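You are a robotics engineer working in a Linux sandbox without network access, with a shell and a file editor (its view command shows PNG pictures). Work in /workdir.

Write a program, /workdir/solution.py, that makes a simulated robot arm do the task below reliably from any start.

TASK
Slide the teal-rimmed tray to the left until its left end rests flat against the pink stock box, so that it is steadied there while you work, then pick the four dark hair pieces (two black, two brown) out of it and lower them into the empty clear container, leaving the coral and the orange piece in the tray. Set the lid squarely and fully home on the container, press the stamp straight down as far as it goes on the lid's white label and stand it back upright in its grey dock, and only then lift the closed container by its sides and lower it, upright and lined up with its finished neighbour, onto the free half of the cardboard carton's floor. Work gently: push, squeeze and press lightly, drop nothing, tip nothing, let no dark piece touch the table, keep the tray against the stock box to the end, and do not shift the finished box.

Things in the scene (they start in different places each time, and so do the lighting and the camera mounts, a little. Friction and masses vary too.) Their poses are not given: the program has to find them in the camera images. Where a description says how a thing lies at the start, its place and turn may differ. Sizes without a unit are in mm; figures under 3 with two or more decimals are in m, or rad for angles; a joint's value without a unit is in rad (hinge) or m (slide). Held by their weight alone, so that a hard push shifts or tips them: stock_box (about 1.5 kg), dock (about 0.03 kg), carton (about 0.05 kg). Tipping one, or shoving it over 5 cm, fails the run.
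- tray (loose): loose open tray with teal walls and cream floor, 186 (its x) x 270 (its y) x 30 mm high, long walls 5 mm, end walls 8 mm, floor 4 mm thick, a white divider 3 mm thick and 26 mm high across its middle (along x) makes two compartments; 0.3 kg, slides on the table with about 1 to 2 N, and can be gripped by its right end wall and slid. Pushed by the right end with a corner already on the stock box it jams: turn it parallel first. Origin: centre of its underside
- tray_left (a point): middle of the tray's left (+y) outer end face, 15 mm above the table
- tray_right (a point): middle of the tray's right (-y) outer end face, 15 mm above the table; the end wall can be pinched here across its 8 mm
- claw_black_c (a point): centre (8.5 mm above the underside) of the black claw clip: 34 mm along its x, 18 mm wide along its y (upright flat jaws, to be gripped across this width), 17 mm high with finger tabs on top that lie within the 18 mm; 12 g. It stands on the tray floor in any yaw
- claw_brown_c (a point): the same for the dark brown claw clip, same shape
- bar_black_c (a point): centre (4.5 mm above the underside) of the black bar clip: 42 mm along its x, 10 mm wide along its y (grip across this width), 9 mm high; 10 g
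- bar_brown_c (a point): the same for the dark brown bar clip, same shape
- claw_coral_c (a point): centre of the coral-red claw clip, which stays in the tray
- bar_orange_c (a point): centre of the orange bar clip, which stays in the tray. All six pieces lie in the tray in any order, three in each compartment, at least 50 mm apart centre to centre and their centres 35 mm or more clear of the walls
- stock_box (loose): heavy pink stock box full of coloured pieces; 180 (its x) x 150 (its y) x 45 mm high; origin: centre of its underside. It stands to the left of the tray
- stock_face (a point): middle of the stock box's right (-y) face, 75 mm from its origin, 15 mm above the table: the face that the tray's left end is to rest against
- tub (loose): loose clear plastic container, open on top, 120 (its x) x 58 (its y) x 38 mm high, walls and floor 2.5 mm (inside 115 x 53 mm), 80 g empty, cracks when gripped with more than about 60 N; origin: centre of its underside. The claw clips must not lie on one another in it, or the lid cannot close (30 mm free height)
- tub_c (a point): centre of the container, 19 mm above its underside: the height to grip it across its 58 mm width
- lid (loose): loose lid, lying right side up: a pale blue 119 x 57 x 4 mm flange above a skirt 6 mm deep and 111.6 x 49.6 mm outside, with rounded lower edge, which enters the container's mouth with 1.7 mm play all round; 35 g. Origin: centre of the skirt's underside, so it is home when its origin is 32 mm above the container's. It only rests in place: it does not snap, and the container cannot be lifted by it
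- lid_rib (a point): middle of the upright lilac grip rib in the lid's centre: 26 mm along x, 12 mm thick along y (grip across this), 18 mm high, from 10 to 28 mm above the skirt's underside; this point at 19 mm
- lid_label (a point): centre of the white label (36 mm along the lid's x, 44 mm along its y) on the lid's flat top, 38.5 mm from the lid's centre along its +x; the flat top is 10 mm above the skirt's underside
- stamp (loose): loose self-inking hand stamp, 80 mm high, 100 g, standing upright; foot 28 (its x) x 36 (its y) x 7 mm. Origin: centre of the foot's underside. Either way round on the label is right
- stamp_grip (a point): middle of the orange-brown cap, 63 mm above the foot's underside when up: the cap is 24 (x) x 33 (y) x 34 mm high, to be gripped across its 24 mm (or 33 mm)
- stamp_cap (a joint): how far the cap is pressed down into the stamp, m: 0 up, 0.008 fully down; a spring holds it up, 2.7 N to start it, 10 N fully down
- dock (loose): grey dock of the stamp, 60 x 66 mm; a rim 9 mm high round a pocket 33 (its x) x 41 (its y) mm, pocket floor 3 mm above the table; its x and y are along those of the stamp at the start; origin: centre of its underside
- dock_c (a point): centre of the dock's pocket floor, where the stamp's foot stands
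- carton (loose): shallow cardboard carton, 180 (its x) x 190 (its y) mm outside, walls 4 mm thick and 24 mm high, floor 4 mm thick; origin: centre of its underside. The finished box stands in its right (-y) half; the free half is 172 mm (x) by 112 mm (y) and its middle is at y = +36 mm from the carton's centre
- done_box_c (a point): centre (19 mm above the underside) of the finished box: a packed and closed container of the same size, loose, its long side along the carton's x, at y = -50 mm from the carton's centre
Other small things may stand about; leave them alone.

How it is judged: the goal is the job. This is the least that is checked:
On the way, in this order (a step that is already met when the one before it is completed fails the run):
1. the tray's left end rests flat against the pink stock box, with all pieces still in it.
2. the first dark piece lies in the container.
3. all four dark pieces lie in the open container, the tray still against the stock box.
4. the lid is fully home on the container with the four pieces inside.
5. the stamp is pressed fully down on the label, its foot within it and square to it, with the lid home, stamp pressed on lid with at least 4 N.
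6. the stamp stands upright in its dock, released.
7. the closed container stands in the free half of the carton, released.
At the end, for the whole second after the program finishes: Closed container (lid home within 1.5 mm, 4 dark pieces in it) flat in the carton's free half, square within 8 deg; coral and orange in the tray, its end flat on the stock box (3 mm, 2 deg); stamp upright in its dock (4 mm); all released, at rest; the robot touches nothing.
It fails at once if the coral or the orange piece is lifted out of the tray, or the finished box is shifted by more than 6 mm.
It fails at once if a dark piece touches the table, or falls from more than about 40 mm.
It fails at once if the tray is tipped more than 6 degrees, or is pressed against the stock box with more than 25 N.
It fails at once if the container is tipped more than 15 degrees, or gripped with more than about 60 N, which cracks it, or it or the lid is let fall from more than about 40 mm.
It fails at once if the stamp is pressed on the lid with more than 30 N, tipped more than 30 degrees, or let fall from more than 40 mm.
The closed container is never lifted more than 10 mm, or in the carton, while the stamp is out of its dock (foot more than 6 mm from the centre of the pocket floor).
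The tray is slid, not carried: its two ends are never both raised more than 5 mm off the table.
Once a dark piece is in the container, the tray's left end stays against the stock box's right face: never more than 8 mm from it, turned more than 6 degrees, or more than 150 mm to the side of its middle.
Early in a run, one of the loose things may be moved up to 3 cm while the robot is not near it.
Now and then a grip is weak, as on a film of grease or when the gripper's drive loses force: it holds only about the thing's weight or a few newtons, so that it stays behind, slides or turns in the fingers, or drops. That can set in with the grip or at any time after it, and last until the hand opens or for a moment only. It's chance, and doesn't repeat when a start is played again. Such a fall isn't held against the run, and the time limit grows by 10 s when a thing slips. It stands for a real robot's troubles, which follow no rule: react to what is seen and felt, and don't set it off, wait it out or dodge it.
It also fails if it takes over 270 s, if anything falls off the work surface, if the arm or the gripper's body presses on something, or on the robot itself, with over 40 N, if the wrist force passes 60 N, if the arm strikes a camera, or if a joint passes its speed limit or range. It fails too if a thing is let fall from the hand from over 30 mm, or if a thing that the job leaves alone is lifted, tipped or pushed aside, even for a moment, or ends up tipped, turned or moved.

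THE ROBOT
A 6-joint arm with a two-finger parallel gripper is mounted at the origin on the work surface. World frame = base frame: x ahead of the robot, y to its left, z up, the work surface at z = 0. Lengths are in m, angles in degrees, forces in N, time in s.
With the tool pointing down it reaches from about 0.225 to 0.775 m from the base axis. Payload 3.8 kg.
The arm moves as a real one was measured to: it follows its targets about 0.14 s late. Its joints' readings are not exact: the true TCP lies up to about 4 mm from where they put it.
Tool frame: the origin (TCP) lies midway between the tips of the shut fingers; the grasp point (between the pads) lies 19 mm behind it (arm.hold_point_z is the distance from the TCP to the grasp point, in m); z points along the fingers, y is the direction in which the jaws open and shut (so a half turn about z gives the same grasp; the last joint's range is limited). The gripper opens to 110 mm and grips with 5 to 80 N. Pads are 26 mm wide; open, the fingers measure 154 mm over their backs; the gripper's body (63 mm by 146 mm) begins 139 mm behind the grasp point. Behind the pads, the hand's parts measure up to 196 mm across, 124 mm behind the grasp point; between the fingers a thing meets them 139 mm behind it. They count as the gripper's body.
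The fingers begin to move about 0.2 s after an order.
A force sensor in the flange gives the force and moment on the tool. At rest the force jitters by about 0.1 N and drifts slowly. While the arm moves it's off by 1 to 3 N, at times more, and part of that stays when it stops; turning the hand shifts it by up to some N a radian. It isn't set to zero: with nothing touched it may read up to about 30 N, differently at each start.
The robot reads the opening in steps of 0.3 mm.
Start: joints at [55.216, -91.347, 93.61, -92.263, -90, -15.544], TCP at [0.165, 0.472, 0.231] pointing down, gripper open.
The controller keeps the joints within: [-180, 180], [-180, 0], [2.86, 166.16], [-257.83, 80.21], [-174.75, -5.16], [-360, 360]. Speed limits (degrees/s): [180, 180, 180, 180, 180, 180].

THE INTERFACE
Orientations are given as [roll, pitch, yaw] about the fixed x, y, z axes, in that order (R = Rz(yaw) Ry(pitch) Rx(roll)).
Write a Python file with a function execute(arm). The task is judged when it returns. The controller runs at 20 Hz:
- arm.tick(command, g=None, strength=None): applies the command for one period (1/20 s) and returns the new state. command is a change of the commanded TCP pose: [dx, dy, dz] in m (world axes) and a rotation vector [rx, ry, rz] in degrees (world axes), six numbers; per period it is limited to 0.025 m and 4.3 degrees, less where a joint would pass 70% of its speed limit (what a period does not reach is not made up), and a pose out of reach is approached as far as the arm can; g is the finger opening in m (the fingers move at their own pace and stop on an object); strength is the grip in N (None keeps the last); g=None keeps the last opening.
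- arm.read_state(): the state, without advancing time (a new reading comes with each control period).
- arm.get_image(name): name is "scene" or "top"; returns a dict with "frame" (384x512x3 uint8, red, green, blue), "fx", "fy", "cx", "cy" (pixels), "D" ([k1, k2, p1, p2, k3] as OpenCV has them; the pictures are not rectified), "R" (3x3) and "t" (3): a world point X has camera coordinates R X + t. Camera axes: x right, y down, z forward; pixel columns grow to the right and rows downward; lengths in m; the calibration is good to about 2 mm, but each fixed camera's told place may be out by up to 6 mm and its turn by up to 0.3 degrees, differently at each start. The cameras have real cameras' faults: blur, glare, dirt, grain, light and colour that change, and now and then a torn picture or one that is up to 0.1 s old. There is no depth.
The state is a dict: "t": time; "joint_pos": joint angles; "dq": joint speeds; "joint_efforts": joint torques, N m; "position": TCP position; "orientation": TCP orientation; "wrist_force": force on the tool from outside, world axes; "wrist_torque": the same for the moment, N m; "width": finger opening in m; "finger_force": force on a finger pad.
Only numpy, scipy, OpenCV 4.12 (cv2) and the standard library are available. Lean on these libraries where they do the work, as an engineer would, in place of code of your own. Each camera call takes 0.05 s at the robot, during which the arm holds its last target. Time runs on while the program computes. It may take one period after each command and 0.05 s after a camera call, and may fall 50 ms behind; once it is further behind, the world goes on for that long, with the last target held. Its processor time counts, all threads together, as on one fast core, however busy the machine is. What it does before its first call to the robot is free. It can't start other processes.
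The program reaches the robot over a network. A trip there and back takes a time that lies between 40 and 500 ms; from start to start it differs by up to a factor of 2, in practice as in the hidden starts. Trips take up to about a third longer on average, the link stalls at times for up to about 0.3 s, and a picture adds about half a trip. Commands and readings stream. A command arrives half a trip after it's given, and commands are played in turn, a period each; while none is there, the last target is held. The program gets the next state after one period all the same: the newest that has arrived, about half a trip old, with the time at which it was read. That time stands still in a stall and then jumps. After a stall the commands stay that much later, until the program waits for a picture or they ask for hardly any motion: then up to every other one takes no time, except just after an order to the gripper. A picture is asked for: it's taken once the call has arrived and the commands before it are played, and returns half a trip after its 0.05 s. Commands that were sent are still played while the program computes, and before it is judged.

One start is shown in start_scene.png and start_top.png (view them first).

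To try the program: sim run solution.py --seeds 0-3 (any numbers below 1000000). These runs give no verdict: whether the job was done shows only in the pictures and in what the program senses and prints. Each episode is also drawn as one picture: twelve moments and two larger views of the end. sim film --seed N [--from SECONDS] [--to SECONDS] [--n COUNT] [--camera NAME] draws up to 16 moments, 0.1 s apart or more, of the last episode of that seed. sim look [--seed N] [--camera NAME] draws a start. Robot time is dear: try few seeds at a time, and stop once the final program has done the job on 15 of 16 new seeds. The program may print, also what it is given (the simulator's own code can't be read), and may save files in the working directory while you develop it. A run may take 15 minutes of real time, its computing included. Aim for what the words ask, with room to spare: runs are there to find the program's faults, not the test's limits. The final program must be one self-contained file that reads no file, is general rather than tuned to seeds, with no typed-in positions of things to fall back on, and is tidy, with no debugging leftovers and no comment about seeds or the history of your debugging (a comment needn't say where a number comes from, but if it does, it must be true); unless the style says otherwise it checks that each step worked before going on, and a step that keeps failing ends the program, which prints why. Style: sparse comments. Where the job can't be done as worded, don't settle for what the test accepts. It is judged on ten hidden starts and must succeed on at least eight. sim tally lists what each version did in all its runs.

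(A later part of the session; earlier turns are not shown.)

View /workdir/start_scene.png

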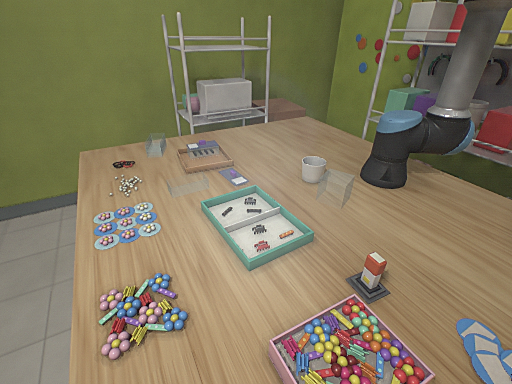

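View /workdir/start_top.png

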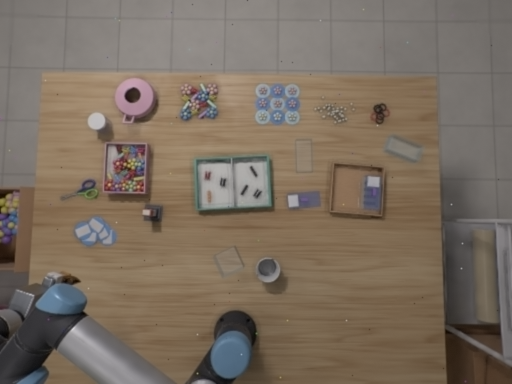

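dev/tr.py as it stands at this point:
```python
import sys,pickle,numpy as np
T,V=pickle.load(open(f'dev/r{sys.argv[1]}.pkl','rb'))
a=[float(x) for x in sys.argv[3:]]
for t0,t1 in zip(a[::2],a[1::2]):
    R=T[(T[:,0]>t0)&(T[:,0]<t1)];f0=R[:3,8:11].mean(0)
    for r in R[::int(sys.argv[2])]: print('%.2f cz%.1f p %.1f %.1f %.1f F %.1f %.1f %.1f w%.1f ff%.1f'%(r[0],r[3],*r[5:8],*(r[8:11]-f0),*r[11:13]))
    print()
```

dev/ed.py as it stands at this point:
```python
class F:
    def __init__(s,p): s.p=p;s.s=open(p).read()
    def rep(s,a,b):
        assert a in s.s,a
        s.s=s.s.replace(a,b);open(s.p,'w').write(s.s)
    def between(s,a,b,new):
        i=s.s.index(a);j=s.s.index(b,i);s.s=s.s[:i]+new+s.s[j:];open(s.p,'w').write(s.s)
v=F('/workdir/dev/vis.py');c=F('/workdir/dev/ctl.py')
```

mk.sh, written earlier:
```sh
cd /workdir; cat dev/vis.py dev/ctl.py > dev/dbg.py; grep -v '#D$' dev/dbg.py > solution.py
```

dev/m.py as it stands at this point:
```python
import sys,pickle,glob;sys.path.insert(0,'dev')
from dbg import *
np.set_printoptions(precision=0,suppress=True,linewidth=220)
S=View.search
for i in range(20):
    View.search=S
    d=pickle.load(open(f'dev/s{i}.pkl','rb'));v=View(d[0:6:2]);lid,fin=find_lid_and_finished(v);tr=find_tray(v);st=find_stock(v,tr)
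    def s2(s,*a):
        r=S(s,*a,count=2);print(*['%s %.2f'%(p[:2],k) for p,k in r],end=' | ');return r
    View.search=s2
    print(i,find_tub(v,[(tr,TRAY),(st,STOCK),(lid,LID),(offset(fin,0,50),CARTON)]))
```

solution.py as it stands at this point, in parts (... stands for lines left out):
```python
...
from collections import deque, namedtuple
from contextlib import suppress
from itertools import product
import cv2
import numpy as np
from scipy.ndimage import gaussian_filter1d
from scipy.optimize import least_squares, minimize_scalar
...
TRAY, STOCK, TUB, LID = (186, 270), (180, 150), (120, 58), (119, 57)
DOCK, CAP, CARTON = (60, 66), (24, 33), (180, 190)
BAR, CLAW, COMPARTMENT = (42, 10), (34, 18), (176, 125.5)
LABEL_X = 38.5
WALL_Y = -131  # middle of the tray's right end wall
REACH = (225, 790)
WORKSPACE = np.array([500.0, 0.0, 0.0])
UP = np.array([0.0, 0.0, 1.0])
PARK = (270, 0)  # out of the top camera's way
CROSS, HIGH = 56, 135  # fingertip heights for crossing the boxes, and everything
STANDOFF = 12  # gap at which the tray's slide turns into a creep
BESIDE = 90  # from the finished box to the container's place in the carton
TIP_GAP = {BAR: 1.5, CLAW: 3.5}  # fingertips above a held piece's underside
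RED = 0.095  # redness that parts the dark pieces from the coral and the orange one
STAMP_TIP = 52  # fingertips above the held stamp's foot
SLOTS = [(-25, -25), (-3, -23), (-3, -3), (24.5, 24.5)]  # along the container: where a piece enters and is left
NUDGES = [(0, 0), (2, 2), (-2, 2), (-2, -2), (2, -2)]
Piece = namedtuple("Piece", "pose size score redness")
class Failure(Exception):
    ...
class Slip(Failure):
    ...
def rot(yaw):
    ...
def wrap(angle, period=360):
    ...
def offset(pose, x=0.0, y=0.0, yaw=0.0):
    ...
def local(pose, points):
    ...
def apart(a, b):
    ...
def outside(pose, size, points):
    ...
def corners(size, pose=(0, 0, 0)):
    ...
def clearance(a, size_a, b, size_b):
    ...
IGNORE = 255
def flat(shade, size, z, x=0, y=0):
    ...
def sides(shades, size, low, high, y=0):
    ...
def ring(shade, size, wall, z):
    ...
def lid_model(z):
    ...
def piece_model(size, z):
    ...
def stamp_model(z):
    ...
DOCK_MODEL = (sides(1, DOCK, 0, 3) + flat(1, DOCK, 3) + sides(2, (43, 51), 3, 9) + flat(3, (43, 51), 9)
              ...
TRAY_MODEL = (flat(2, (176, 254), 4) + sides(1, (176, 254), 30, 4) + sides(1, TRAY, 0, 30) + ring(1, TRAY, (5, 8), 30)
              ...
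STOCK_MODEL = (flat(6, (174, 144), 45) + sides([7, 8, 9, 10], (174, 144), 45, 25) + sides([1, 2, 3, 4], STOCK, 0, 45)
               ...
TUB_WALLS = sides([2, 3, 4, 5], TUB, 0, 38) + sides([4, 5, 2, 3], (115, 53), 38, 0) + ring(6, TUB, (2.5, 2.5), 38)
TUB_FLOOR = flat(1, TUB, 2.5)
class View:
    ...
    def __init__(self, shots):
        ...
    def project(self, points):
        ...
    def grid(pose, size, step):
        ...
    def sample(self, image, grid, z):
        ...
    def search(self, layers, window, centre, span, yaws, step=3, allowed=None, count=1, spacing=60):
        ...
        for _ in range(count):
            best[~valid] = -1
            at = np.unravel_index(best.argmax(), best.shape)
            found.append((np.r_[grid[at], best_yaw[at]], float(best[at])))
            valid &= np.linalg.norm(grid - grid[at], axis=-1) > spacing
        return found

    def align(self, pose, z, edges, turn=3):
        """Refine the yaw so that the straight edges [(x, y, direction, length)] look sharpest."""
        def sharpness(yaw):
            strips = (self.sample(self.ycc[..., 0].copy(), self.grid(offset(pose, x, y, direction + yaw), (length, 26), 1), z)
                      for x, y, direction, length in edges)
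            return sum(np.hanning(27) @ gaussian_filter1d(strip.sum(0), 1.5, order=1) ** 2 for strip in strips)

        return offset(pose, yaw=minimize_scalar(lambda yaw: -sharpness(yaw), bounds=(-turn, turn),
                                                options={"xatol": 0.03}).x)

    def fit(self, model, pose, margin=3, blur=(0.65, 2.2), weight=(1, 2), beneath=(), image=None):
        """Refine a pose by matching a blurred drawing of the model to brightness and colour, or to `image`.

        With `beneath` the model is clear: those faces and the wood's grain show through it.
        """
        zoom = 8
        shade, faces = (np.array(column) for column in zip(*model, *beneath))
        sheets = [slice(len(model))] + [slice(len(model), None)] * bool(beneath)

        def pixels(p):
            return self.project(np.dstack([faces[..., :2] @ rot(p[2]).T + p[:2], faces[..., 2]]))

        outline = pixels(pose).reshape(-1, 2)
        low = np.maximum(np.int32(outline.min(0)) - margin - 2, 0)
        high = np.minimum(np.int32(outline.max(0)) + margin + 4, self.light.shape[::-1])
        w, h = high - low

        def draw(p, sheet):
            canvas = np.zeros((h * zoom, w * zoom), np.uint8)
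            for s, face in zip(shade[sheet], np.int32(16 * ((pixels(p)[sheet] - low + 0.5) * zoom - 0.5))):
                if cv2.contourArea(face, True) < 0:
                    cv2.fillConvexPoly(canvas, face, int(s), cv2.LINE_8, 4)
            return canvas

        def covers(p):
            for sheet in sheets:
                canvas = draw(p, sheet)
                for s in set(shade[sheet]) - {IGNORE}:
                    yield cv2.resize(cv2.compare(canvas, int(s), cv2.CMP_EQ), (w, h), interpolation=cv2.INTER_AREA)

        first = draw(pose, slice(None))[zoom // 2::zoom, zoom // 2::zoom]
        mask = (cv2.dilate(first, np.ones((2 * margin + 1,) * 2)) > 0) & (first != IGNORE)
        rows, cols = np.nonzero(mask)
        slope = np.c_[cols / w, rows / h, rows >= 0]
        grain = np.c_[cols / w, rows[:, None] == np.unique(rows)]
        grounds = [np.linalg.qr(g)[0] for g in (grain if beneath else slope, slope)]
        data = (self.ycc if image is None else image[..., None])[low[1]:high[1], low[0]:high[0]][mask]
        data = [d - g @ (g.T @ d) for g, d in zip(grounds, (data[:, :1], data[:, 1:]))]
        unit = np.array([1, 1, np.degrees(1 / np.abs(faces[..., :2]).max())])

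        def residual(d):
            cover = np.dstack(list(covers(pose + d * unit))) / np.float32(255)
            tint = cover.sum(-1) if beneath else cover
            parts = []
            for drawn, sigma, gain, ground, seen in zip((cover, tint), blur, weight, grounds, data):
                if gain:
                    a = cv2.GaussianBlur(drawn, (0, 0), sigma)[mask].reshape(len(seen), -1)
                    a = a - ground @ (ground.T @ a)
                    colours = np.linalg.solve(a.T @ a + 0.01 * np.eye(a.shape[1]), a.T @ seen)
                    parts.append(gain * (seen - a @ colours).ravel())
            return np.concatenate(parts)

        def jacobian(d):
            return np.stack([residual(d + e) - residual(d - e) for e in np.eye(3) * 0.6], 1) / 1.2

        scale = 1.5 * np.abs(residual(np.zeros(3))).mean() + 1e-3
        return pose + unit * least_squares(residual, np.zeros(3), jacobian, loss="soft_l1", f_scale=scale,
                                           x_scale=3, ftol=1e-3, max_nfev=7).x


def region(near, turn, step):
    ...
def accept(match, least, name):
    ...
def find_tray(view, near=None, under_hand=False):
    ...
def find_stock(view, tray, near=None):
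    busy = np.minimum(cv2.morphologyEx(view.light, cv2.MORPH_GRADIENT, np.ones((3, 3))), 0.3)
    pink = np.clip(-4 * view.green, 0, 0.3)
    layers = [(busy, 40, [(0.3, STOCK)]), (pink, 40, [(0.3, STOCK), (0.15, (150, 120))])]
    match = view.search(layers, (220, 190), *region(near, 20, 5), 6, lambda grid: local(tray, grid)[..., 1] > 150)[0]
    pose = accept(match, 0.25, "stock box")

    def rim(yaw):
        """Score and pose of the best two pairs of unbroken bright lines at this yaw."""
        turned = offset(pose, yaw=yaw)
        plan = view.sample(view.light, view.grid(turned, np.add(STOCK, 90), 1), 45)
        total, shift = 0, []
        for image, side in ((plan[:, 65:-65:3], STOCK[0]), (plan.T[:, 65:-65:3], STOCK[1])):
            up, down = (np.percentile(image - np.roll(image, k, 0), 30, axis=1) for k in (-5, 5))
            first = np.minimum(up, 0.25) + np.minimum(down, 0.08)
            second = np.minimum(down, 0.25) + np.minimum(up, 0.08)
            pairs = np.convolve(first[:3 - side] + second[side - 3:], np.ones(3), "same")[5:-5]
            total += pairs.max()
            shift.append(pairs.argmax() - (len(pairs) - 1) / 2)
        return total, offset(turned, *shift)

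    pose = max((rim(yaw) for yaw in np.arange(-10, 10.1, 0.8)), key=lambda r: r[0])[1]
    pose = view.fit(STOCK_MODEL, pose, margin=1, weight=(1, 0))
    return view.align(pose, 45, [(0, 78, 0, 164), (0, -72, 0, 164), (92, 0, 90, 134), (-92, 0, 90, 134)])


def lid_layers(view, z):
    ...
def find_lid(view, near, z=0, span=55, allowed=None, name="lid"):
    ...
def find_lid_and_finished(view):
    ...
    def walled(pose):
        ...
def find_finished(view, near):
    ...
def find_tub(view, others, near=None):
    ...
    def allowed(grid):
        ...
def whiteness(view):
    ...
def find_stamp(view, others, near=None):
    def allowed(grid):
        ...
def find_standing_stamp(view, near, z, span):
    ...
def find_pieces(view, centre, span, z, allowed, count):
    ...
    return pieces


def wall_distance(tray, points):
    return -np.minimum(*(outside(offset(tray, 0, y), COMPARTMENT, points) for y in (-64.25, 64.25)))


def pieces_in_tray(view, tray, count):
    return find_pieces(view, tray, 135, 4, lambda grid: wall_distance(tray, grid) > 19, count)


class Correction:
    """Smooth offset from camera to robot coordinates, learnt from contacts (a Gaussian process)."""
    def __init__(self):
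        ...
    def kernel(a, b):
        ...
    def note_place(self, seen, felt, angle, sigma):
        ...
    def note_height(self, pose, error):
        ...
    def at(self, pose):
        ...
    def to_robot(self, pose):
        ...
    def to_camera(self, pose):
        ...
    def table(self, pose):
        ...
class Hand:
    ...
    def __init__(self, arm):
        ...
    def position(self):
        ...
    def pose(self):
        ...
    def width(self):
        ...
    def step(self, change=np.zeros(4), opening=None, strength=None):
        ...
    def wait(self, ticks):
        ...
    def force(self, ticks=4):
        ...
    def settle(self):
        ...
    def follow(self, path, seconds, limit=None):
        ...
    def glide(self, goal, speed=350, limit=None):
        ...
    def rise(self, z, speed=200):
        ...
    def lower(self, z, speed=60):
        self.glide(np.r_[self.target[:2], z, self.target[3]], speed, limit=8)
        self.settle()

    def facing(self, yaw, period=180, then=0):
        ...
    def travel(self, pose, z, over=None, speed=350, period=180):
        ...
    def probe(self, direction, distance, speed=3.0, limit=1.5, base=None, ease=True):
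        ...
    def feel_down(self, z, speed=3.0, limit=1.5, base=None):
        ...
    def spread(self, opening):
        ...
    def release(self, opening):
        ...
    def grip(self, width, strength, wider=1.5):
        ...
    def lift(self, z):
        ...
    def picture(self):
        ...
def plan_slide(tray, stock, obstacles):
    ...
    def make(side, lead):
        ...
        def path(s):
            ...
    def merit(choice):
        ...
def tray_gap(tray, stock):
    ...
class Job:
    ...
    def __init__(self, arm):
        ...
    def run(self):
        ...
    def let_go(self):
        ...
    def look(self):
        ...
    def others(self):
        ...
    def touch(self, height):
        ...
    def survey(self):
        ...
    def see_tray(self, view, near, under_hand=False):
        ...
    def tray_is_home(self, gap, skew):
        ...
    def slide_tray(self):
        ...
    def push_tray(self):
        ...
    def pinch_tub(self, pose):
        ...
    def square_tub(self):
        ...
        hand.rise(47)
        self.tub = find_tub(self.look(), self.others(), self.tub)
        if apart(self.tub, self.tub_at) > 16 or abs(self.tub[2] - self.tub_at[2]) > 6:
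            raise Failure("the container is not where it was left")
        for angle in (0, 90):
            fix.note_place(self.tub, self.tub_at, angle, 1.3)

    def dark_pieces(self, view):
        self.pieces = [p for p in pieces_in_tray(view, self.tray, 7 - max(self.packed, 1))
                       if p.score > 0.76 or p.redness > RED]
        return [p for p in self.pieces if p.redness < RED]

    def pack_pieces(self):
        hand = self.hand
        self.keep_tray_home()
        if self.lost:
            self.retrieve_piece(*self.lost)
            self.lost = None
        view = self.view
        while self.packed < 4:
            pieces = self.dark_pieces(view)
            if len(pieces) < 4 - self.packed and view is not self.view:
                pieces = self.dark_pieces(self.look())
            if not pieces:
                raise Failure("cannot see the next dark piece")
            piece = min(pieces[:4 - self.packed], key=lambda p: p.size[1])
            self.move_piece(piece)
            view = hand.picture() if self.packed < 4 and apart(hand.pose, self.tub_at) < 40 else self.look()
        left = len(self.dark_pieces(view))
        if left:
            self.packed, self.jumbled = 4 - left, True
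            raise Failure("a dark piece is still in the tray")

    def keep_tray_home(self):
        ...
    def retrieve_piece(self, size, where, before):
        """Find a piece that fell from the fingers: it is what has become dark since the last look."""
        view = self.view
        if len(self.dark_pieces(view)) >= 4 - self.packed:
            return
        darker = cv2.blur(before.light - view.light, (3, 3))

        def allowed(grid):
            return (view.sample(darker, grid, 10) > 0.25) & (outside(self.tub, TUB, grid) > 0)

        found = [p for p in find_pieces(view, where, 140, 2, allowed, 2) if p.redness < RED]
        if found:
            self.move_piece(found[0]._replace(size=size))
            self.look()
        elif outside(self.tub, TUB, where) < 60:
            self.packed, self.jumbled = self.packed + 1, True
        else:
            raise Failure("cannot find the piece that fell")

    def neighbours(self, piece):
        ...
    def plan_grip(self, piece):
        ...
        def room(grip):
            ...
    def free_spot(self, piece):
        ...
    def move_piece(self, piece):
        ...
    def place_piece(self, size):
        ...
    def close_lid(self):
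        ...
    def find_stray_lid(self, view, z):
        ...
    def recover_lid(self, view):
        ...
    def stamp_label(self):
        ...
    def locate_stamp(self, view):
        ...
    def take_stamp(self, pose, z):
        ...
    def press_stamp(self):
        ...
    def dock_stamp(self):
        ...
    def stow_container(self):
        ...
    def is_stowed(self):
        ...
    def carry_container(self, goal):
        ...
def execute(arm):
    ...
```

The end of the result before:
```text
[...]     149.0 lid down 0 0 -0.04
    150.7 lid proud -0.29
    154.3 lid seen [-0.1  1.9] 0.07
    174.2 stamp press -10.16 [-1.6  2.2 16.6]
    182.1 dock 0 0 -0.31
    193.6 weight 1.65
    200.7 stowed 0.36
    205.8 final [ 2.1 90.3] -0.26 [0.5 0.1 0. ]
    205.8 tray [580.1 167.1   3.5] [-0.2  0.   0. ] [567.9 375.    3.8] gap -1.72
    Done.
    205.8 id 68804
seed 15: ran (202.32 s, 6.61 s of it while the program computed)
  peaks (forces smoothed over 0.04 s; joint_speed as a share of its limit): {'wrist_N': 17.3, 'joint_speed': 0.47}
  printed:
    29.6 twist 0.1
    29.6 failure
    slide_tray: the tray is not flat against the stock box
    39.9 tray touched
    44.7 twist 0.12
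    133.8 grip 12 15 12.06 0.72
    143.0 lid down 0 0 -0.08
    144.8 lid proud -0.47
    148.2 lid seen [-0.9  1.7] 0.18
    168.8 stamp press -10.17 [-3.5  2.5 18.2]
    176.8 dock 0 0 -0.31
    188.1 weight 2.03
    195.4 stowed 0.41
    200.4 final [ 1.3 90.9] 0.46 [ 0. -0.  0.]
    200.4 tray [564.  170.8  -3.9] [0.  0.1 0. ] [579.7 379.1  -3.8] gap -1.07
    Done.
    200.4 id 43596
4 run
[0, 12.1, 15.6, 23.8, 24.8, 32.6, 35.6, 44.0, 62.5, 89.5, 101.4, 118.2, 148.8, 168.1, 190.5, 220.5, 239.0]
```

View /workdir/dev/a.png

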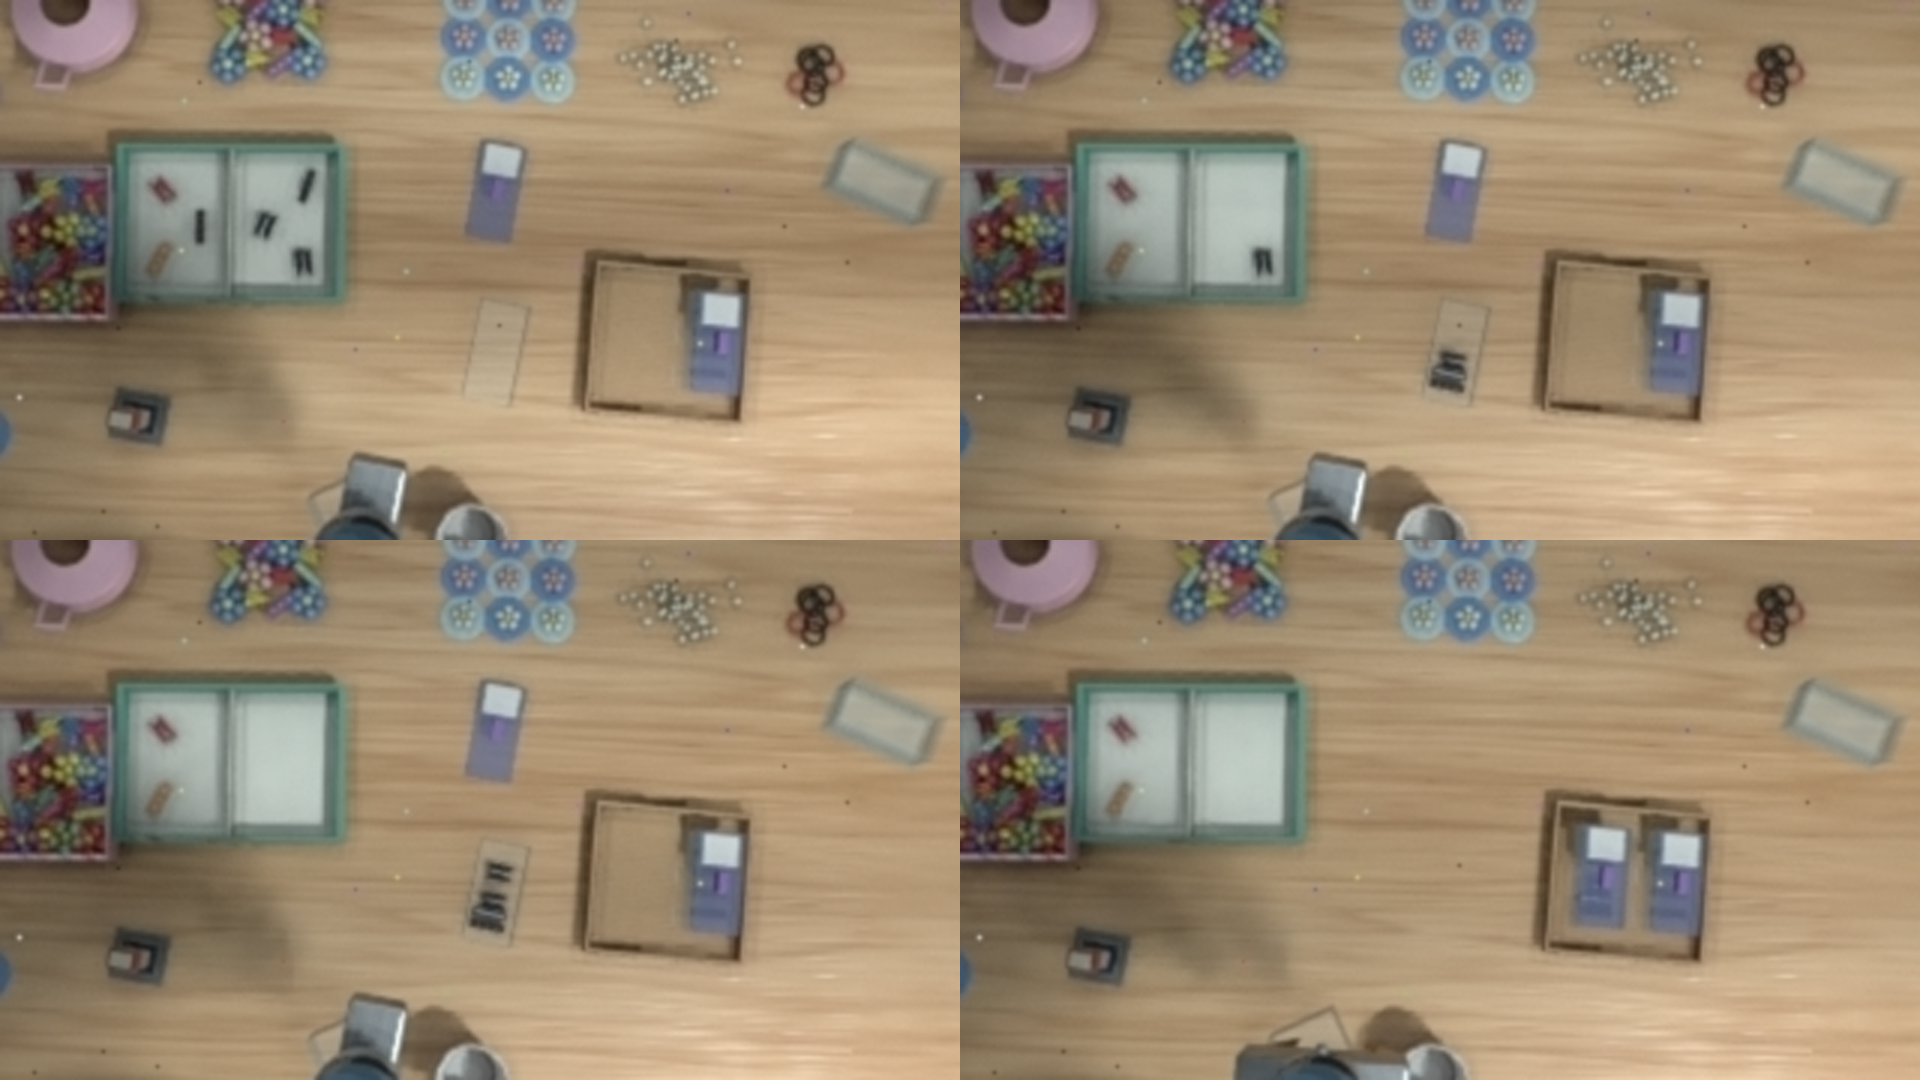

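```bash
cd /workdir; awk '/^seed 13/,/^seed 14/' dev/log4 | awk '$1>40&&$1<100' | cut -c1-150; awk '/^seed 15/,0' dev/log4 | head -24| cut -c1-170; python3 dev/tr.py 43235 2 79.6 81.2; python3 dev/tr.py 43596 4 19.5 26; cat > dev/m.py <<'E'
import sys,pickle;sys.path.insert(0,'dev')
from dbg import *
np.set_printoptions(precision=1,suppress=True,linewidth=220)
al=View.align
def Al(s,p,*a):
    r=al(s,p,*a);print('al',p,r[2].round(1));return r
View.align=Al
A=[]
for n,t in(('81185',23.8),('81185',44),('43235',45),('43235',84),('43596',29.6),('68804',50)):
    T,V=pickle.load(open(f'dev/r{n}.pkl','rb'));d=min(V,key=lambda v:abs(v[0]-t))[1];d['frame']=d['frame'].astype('f4');v=View([d]*3);tr=find_tray(v)
    print(n,[local(tr,p.pose) for p in pieces_in_tray(v,tr,6)])
    g=v.grid(offset(tr,0,70),(240,470),.5)[::-1,::-1];o=np.clip(v.sample(v.rgb,g,30),0,255)
    o[(np.abs(outside(tr,TRAY,g))<.25)&(np.abs(local(tr,g)[...,0])>40)]=255;A.append(o.astype('u1')[...,::-1])
cv2.imwrite('dev/a.png',np.vstack([np.hstack(A[k:k+2]) for k in range(0,6,2)]))
E
python3 dev/m.py
```

View /workdir/dev/a.png

```text
    42.9 tub [ 430.7 -220.3   11.1] [-2.9 -2.3 -0.6]
    42.9 == pack_pieces
    42.9 tray [479.8 131.5  -1.9] [ 0.1 -0.4  0. ] [488.1 344.6  -1.6] gap 3.27
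    42.9 pieces [(10, 0.97, 0.01), (10, 0.96, 0.01), (18, 0.95, 0.01), (18, 0.91, 0.0), (10, 0.87, 0.21), (18, 0.86, 0.17)]
    49.9 touch [ 443.3   85.2 -314.8] 0.42 expected 0.63 1.01
    51.0 grip 10 8 8.04 8.0
    58.0 set down False -0.27
    60.0 pieces [(10, 0.96, 0.01), (18, 0.96, 0.01), (18, 0.91, 0.0), (10, 0.89, 0.19), (18, 0.85, 0.16)]
    64.4 grip 10 8 8.04 8.0
    73.5 set down False -0.34
    75.5 pieces [(18, 0.96, 0.01), (18, 0.91, 0.0), (10, 0.89, 0.18), (18, 0.85, 0.16)]
    80.5 touch [ 519.1  214.9 -293.2] 0.64 expected 0.47 0.42
    80.7 failure
    84.6 == pack_pieces
    84.6 tray [479.5 131.9  -1.9] [-0.3  0.4 -0. ] [488.5 344.7  -1.7] gap 2.94
    84.6 pieces [(18, 0.96, 0.01), (18, 0.91, 0.0), (10, 0.89, 0.21), (18, 0.87, 0.17)]
    89.4 grip 18 8 16.08 8.0
    97.2 set down False -0.34
    99.1 pieces [(18, 0.91, 0.0), (10, 0.89, 0.18), (18, 0.85, 0.16)]
seed 15: ran (202.32 s, 6.61 s of it while the program computed)
  peaks (forces smoothed over 0.04 s; joint_speed as a share of its limit): {'wrist_N': 17.3, 'joint_speed': 0.47}
  printed:
    0.6 == survey
    0.6 seen [537.1  38.7  -1.7] [591.9 401.6  -4.2] [ 386.9 -213.   273.6] [ 483.6 -475.8   -2.2] [ 521.6 -180.9  -10.4] [393.2 335.1 -20.3] [0.74, 0.46, 0.94, 0.79, 0.8
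    0.6 == slide_tray
    8.6 hover [-0.2 -1.9 -0.2]
    12.4 grip 8 30 5.7 30.0
    13.1 tray [537.1  43.2  -2. ] [ 0.   4.5 -0.3] [579.7 378.1  -4.2] gap 127.27
    17.7 tray [561.6 156.3  -4.2] [-2.  -0.5 -0. ] [575.5 326.6  -2.5] gap -39.14
    21.0 tray [566.6 105.4  -2.1] [0.9 0.6 0.5] [579.7 378.2  -4.2] gap 63.1
    24.3 tray [563.1 156.1  -4.1] [-0.5 -0.7  0. ] [575.7 326.2  -2.5] gap -39.38
    29.6 tray [563.4 160.7  -4. ] [0.3 4.6 0.2] [579.7 378.2  -4.2] gap 8.12
    29.6 twist 0.1
    29.6 failure
    slide_tray: the tray is not flat against the stock box
    30.5 == slide_tray
    30.5 tray [563.4 160.8  -4. ] [-0.   0.1  0. ] [579.6 378.2  -4.2] gap 8.03
    33.9 hover [-0.  -1.9  0. ]
    37.7 grip 8 30 5.7 30.0
    38.4 tray [563.6 165.4  -4. ] [ 0.2  4.6 -0. ] [579.8 378.6  -4.2] gap 3.81
    39.9 tray touched
    44.7 tray [564.  170.7  -3.9] [0.4 5.3 0. ] [579.8 379.1  -3.9] gap -1.0
    44.7 twist 0.12
79.61 cz6.1 p 519.1 214.9 6.7 F 0.2 -0.2 -0.0 w30.1 ff0.0
79.71 cz5.8 p 519.1 214.9 6.5 F -0.1 0.4 -0.0 w30.1 ff0.0
79.81 cz5.5 p 519.1 214.9 6.2 F 0.2 0.4 -0.2 w30.1 ff0.0
79.91 cz5.2 p 519.1 214.9 5.9 F -0.1 -0.0 0.2 w30.1 ff0.0
80.01 cz4.9 p 519.1 214.9 5.6 F -0.3 -0.0 -0.2 w30.1 ff0.0
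80.11 cz4.6 p 519.1 214.9 5.3 F 0.1 0.4 -0.3 w30.1 ff0.0
80.21 cz4.3 p 519.1 214.9 5.0 F 0.3 -0.1 0.2 w30.1 ff0.4
80.27 cz4.0 p 519.2 215.0 4.9 F -0.6 0.4 1.3 w30.1 ff1.0
80.41 cz3.7 p 519.2 215.0 4.6 F -1.7 0.1 4.9 w30.1 ff2.6
80.51 cz5.5 p 519.3 215.0 4.6 F -2.4 0.1 6.1 w30.1 ff3.2
80.61 cz8.2 p 519.3 215.0 4.5 F -3.2 -0.1 7.7 w30.1 ff4.1
80.71 cz5.0 p 519.2 215.0 4.6 F -2.6 -0.0 4.8 w30.1 ff2.7
80.81 cz8.9 p 519.1 214.9 5.9 F 0.0 0.3 -0.7 w30.1 ff0.0
80.91 cz16.3 p 519.4 215.0 6.3 F 0.5 -0.1 -0.8 w30.1 ff0.0
81.01 cz26.4 p 519.1 214.9 5.9 F 0.4 -0.1 -1.4 w30.1 ff0.0
81.11 cz37.7 p 519.1 214.9 9.3 F 0.3 0.0 -1.3 w30.1 ff0.0

19.54 cz18.3 p 558.4 -8.4 18.1 F 0.3 0.3 0.1 w5.7 ff30.0
19.74 cz18.3 p 559.5 -16.2 18.1 F -0.0 -0.2 0.3 w5.7 ff30.0
19.94 cz18.3 p 560.5 -22.7 18.1 F -0.2 -0.1 0.6 w5.7 ff30.0
20.13 cz18.3 p 561.2 -27.2 18.1 F 0.2 0.1 0.6 w5.7 ff30.0
20.34 cz18.3 p 561.6 -29.5 18.1 F 0.3 0.4 0.1 w5.7 ff30.0
21.57 cz18.3 p 561.6 -29.9 18.1 F 0.2 -0.2 0.7 w5.7 ff30.0
21.77 cz18.3 p 561.6 -29.8 18.1 F 0.5 -1.4 -0.3 w5.7 ff30.0
21.98 cz18.3 p 561.3 -28.1 18.1 F 0.1 -2.1 0.0 w5.7 ff30.0
22.18 cz18.3 p 560.8 -23.9 18.2 F -0.0 -2.5 -0.3 w5.7 ff30.0
22.37 cz18.3 p 560.0 -17.8 18.1 F 0.3 -2.6 0.6 w5.7 ff30.0
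22.57 cz18.3 p 559.0 -9.7 18.1 F 0.8 -2.4 -0.3 w5.7 ff30.0
22.77 cz18.3 p 557.9 -1.3 18.1 F 0.6 -2.2 -0.4 w5.7 ff30.0
22.98 cz18.3 p 556.8 6.8 18.1 F 0.6 -2.0 0.3 w5.7 ff30.0
23.18 cz18.3 p 555.9 13.7 18.1 F 0.7 -2.8 -0.2 w5.7 ff30.0
23.38 cz18.3 p 555.3 18.6 18.1 F -0.6 -2.1 -0.7 w5.7 ff30.0
23.57 cz18.3 p 555.0 21.1 18.1 F 0.2 -2.6 -0.1 w5.7 ff30.0
24.62 cz18.3 p 554.9 21.4 18.1 F 0.5 -2.2 -0.7 w5.7 ff30.0
24.82 cz18.3 p 554.9 21.4 18.1 F 0.1 -2.6 -0.4 w5.7 ff30.0
25.02 cz18.3 p 554.9 21.5 18.1 F 0.5 -2.8 -0.6 w5.7 ff30.0
25.23 cz18.3 p 554.9 22.2 18.1 F 0.7 -2.2 -0.4 w5.7 ff30.0
25.43 cz18.3 p 555.0 23.0 18.1 F 0.5 -2.3 -0.5 w5.7 ff30.0
25.62 cz18.3 p 555.0 23.8 18.1 F 0.2 -2.3 -0.4 w5.7 ff30.0
25.82 cz18.3 p 555.0 24.4 18.1 F 0.3 -2.0 -0.3 w5.7 ff30.0
25.96 cz18.3 p 555.0 24.4 18.1 F -0.1 -2.1 -0.6 w5.7 ff30.0

al [568.1 179.5   2.2] 5.2
81185 [array([-3., 37.]), array([ 40.6, -92.9]), array([-51.8, -85.5]), array([43.5, 80.3]), array([ -5.6, -41. ]), array([-39.6,  87.8])]
al [592.4 181.2   1.2] 1.4
81185 [array([-5. , 37.5]), array([39.4, 82.4]), array([-47.1, -87.5]), array([ 45., -90.]), array([ -3. , -41.2]), array([-43.6,  83.7])]
al [479.8 131.6  -2. ] -1.9
43235 [array([-32.4, -45.6]), array([-44.5,  74. ]), array([39.1, 86.8]), array([ 2.5, 46.1]), array([-36.1, -92.8]), array([ 39.4, -83.9])]
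al [479.5 131.8  -1.9] -1.9
43235 [array([39.6, 86.8]), array([ 2.5, 45.1]), array([-35.8, -93.2]), array([ 39.7, -84.3])]
al [563.3 160.7  -3.9] -4.0
43596 [array([50.1, 68.7]), array([  0. , -44.3]), array([-45.3, -80.1]), array([ 2.7, 40.6]), array([ 42.5, -85.4]), array([-49.4,  48.4])]
al [580.3 167.    4. ] 3.5
68804 [array([-36.7,  69.5]), array([-40.6, -91.1]), array([ -3. , -43.9]), array([ 43.7, -87.1]), array([21.7, 20.7]), array([20.9, 98.2])]
```

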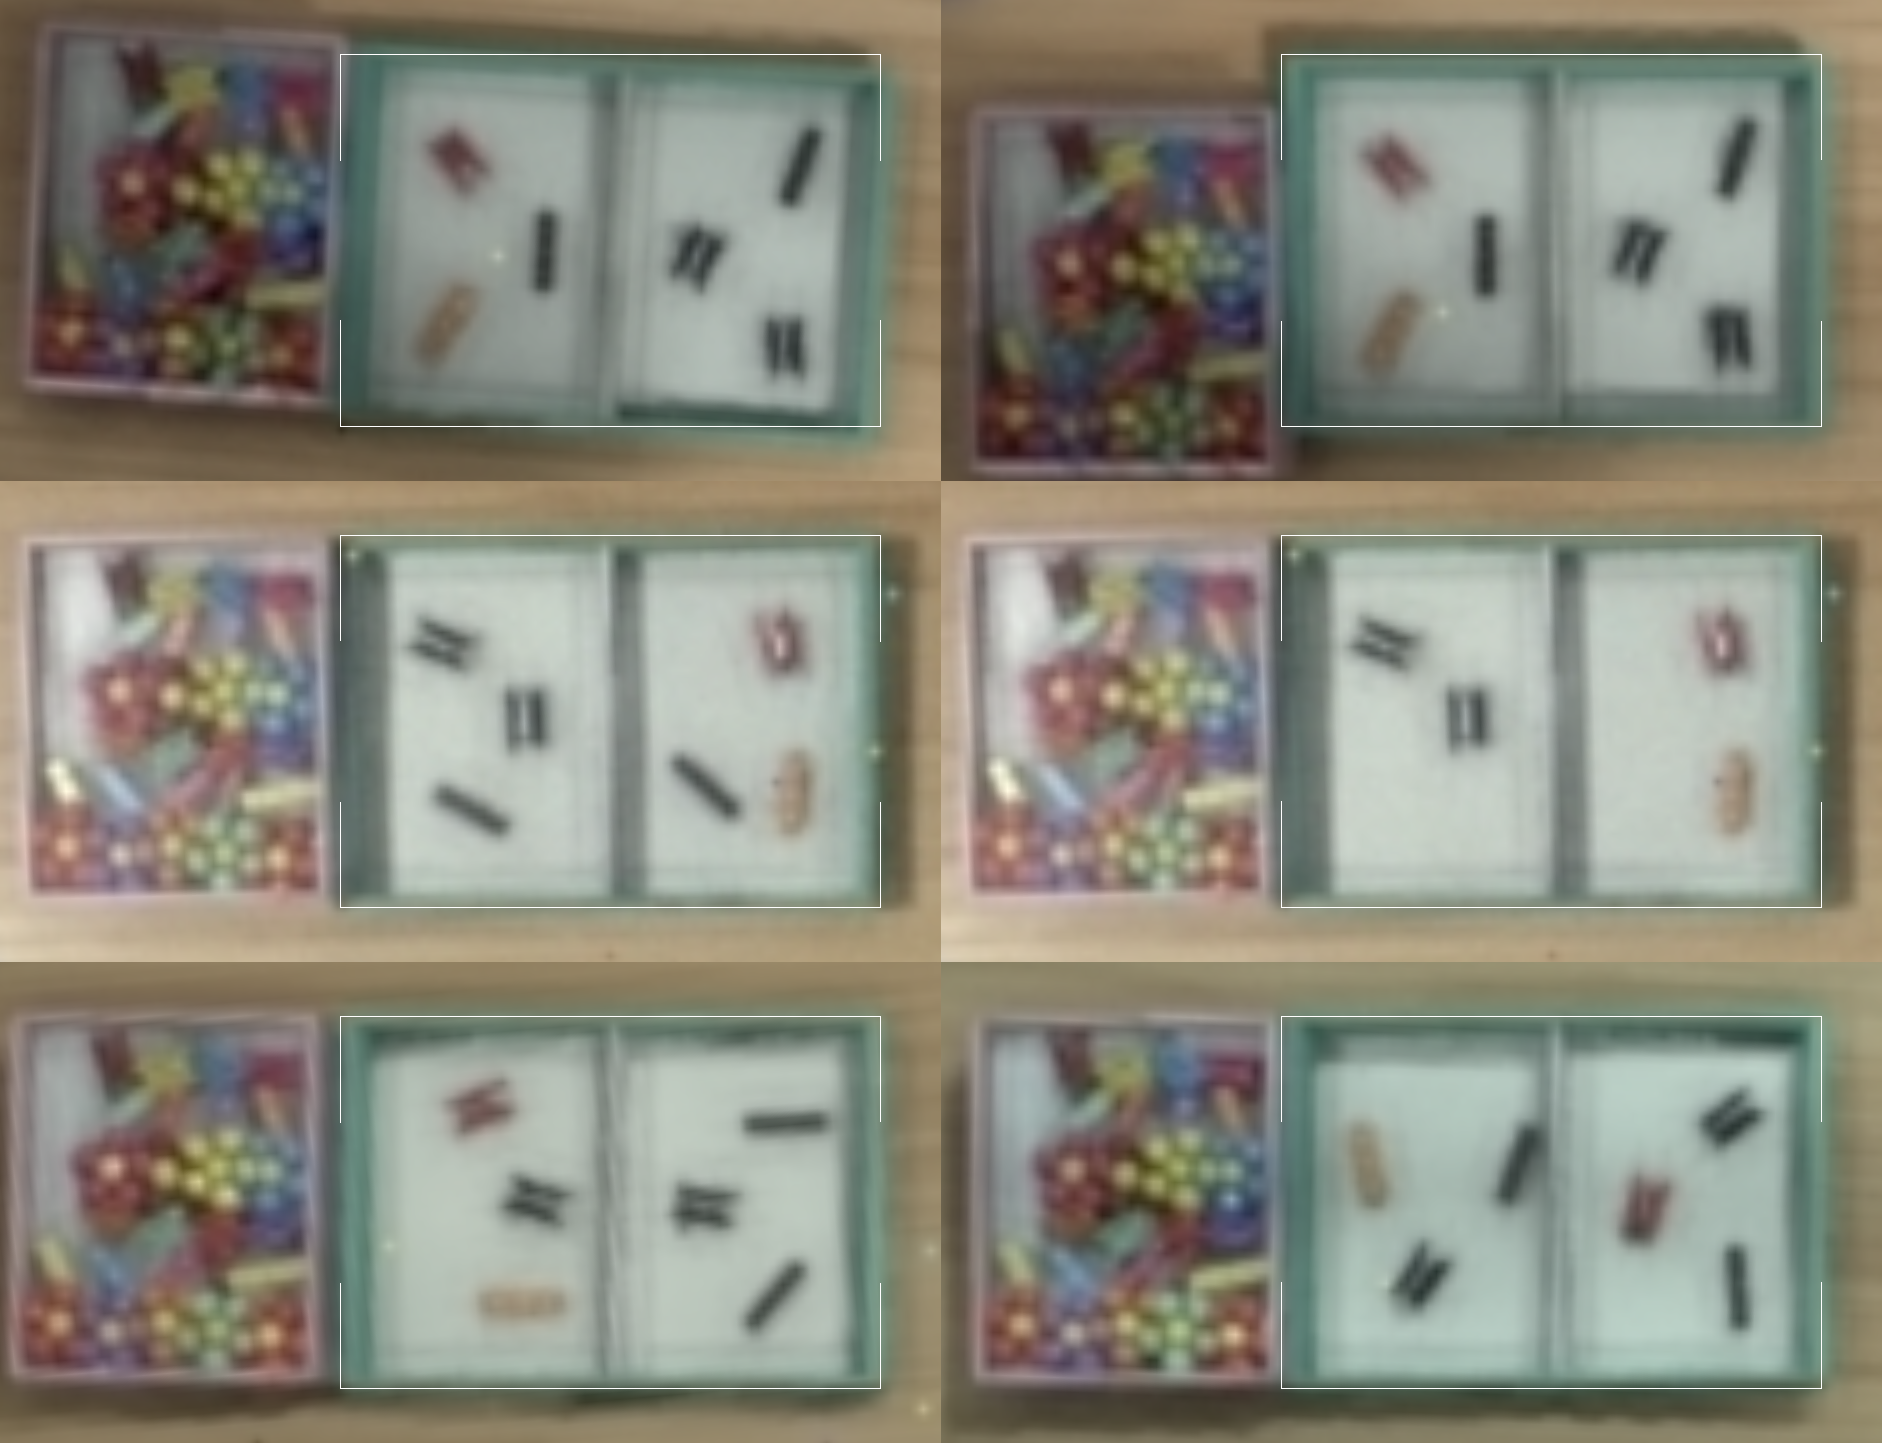

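```bash
cd /workdir/dev; python3 - <<'E'
from ed import *
v.between("    def align(","    def fit(self",'''    def align(self, pose, z, edges, turn=3):
        """Refine the yaw: each straight edge (x, y, direction, length) votes for where it looks sharpest."""
        grey = self.ycc[..., 0].copy()

        def dullness(yaw, x, y, direction, length):
            strip = self.sample(grey, self.grid(offset(pose, x, y, direction + yaw), (length, 26), 1), z)
            return -np.hanning(27) @ gaussian_filter1d(strip.sum(0), 1.5, order=1) ** 2

        votes = [minimize_scalar(dullness, bounds=(-turn, turn), args=edge, options={"xatol": 0.03}).x
                 for edge in edges]
        return offset(pose, yaw=np.median([0] + [vote for vote in votes if abs(vote) < 0.85 * turn]))

''')
v.between("        plan = view.sample(view.light, view.grid(turned","            pairs =",'''        plan = view.sample(both, view.grid(turned, np.add(STOCK, 90), 1), 45)
        total, shift = 0, []
        for strip, side in zip((plan, plan.swapaxes(0, 1)), STOCK):
            light, green = np.moveaxis(strip[:, 65:-65:3], -1, 0)
            up, down = (np.percentile(light - np.roll(light, k, 0), 30, axis=1) for k in (-5, 5))
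            tint = np.clip(-3 * green.mean(1), -0.3, 0.1)
            first = np.minimum(up, 0.25) + np.minimum(down, 0.08) + tint
            second = np.minimum(down, 0.25) + np.minimum(up, 0.08) + tint
''')
v.rep('    pose = accept(match, 0.25, "stock box")\n','    pose = accept(match, 0.25, "stock box")\n    both = np.dstack([view.light, view.green])\n')
v.rep("unbroken bright lines","unbroken, bright pink lines")
v.rep("local(tray, grid)[..., 1] > 150","local(tray, grid)[..., 1] > 190")
v.between("def pieces_in_tray","\0" if 0 else "grid) > 19, count)",'''def pieces_in_tray(view, tray, count, margin):
    return find_pieces(view, tray, 150, 4, lambda grid: wall_distance(tray, ''')
v.rep("grid) > 19, count)","grid) > margin, count)")
c.rep("speed, limit=8)\n        self.settle()","speed, limit=8 * (z < self.target[2]))\n        self.settle()")
c.rep("def dark_pieces(self, view):","def dark_pieces(self, view, margin=17):");c.rep("7 - max(self.packed, 1))","7 - self.packed, margin)")
c.rep("if p.score > 0.76 or p.redness > RED]","if p.redness > RED or (p.score > 0.76 and p.redness > -0.07)]")
c.rep("""                pieces = self.dark_pieces(self.look())
""","""                pieces = self.dark_pieces(self.look())
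            if len(pieces) < 4 - self.packed:
                pieces, self.wary = self.dark_pieces(self.view, margin=4), True
""")
c.rep("left = len(self.dark_pieces(view))","left = sum(p.score > 0.87 for p in self.dark_pieces(view))")
c.rep("if len(self.dark_pieces(view)) >= 4 - self.packed:","if sum(p.score > 0.87 for p in self.dark_pieces(view)) >= 4 - self.packed:")
E
cd ..; sh dev/mk.sh; cat > dev/reg.py <<'E'
import sys,pickle,glob;sys.path.insert(0,'dev')
from dbg import *
from multiprocessing import Pool
np.set_printoptions(precision=1,suppress=True,linewidth=220)
def one(f):
    o=[f[5:10]];st=tr=None
    if '/s' in f:
        v=View(pickle.load(open(f,'rb'))[0:6:2]);tr=find_tray(v);return f'{f} {tr} {find_stock(v,tr)}'
    for t,d in pickle.load(open(f,'rb'))[1]:
        d['frame']=d['frame'].astype('f4');v=View([d]*3);tr=find_tray(v,None if t<50 else tr);st=find_stock(v,tr,st)
        if t<21: o.append('%d,%d'%(st[0],st[1]));continue
        P=[p for p in pieces_in_tray(v,tr,7,17) if -.07<p.redness<RED and p.score>.76]
        o.append('%.0f/%.1f/%d%s'%(tray_gap(tr,st),tr[2]-st[2],len(P),''.join('(%.2f)'%p.score for p in P if p.score<.88)))
    return ' '.join(o)
with Pool(4) as p: print('\n'.join(p.map(one,sorted(glob.glob('dev/r*.pkl'))+[f'dev/s{i}.pkl' for i in range(20)])))
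E
OMP_NUM_THREADS=1 OPENBLAS_NUM_THREADS=1 python3 dev/reg.py
```

```text
36418 527,373 533,354 533,353 -0/0.7/4 -1/0.1/2(0.77) 14/-1.2/3(0.80)(0.77) 1/-1.2/4 1/-0.9/4 2/-0.8/0 2/-1.1/0 2/-1.0/0 2/-1.3/0
36934 583,331 573,313 573,312 573,312 573,312 2/0.0/4 2/0.1/4 2/0.1/3 2/0.0/0 2/0.0/0 2/-0.0/0 2/-0.0/0
40635 587,402 574,421 574,422 1/-0.3/4 1/-0.3/4 1/-0.2/0 1/-0.3/0 0/-0.4/0 1/-0.3/0 1/-0.2/0 1/-0.3/0 1/-0.1/0 1/-0.1/0
43235 487,342 487,342 488,343 3/-0.2/4 3/-0.3/4 3/-0.2/2 3/-0.1/0 3/-0.2/0 3/-0.3/0 3/-0.2/0
43596 591,401 579,378 579,378 579,378 66/3.0/3(0.83)(0.77) 15/1.2/3(0.85)(0.81) 8/0.1/4 8/0.0/4 5/1.0/3(0.84)(0.78) -1/-0.1/4 -1/-0.2/4 -1/-0.1/0 -1/-0.1/0 -1/-0.1/0 -1/-0.2/0
46553 564,392 545,393 545,393 4/0.3/4 4/0.1/4(0.82) 3/-0.0/4 4/-0.1/4 4/0.1/0 4/-0.0/0 4/-0.0/0 4/0.0/0
47389 531,384 523,400 523,401 -1/-0.1/4 -1/-0.1/4 -1/0.0/0 -1/-0.2/0 -1/-0.0/0 -2/-0.3/0
50883 529,388 529,388 530,389 1/0.3/4 1/0.3/4 1/0.3/0 1/0.3/0 1/0.3/0 1/0.3/0
51879 585,385 585,385 585,385 585,385 1/0.0/4 1/0.1/4 1/0.0/4 1/0.1/0 1/0.1/0 1/-0.0/0 1/0.1/0
58010 494,339 504,352 504,353 1/-0.4/4 1/-0.5/4 1/-0.5/4 1/-0.4/4 1/-0.5/0 1/-0.5/0 1/-0.8/0 1/-0.9/0 1/-0.8/0
60640 571,377 572,377 572,376 -1/-0.2/4 -1/-0.1/4 -1/-0.1/0 -1/-0.1/0 -1/-0.1/0 -1/-0.1/0
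68737 547,373 547,373 547,373 4/-0.1/4 4/-0.2/4 4/-0.1/0 4/-0.3/0 4/-0.0/0 4/0.0/0
68804 567,372 567,372 568,373 -2/0.1/4 -2/0.1/4 -2/0.1/3 -2/0.1/0 -2/0.0/0 -2/0.0/0 -2/0.1/0
70584 569,384 552,375 552,376 1/-0.0/4 0/0.1/4 0/0.0/0 1/-0.0/0 1/0.0/0 1/0.2/0
76790 568,368 568,368 568,368 568,368 0/0.2/4 0/0.2/4 0/0.3/0 0/0.3/0 0/0.3/0 0/0.3/0 0/0.3/0
81185 543,381 561,386 562,387 -1/0.2/4 -1/0.3/4 0/0.5/2(0.85) 18/0.5/2(0.78) -0/0.1/4 -0/-0.0/4 -1/0.0/2 -1/0.0/2 -0/0.0/3 -0/0.1/1 -1/0.1/0 -1/0.3/0 -1/0.2/0 -2/0.1/0
dev/s0.pkl [640.8  77.    2.1] [494.3 339.8  -4.7]
dev/s1.pkl [486.7  47.3  -0.6] [583.5 331.2   4.1]
dev/s2.pkl [559.9 112.9  -5.3] [547.6 373.3  -3.7]
dev/s3.pkl [620.9 134.   -3.7] [531.  385.   -3.7]
dev/s4.pkl [616.6  21.4  -4.2] [564.3 392.2   0.8]
dev/s5.pkl [631.6 119.6  -5.5] [529.3 388.2  -2.3]
dev/s6.pkl [564.4  15.1   3.8] [585.4 385.4  -2.3]
dev/s7.pkl [567.9 104.9  -1.6] [543.4 381.6   2.3]
dev/s8.pkl [462.2  10.9  -1.5] [569.9 384.9  -0.9]
dev/s9.pkl [653.   95.5   4.5] [587.6 402.1   2.3]
dev/s10.pkl [551.8  98.7   3.2] [568.5 368.6  -3.4]
dev/s11.pkl [529.8 122.6  -4.3] [527.1 373.7  -4.4]
dev/s12.pkl [636.9 129.   -4.8] [571.8 377.1  -3. ]
dev/s13.pkl [561.3  47.7  -5.8] [487.6 342.7  -2. ]
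dev/s14.pkl [469.6  25.2   2.5] [567.4 372.9   3.4]
dev/s15.pkl [559.5  64.2   3.9] [516.8 362.5  -1.6]
dev/s16.pkl [537.   38.7  -1.7] [591.9 401.6  -4.1]
dev/s17.pkl [533.4 110.2   1.1] [555.9 374.1  -1.2]
dev/s18.pkl [570.4 114.    0.9] [546.1 380.6  -4. ]
dev/s19.pkl [546.4 120.4   0.4] [548.8 386.9  -3.9]
```

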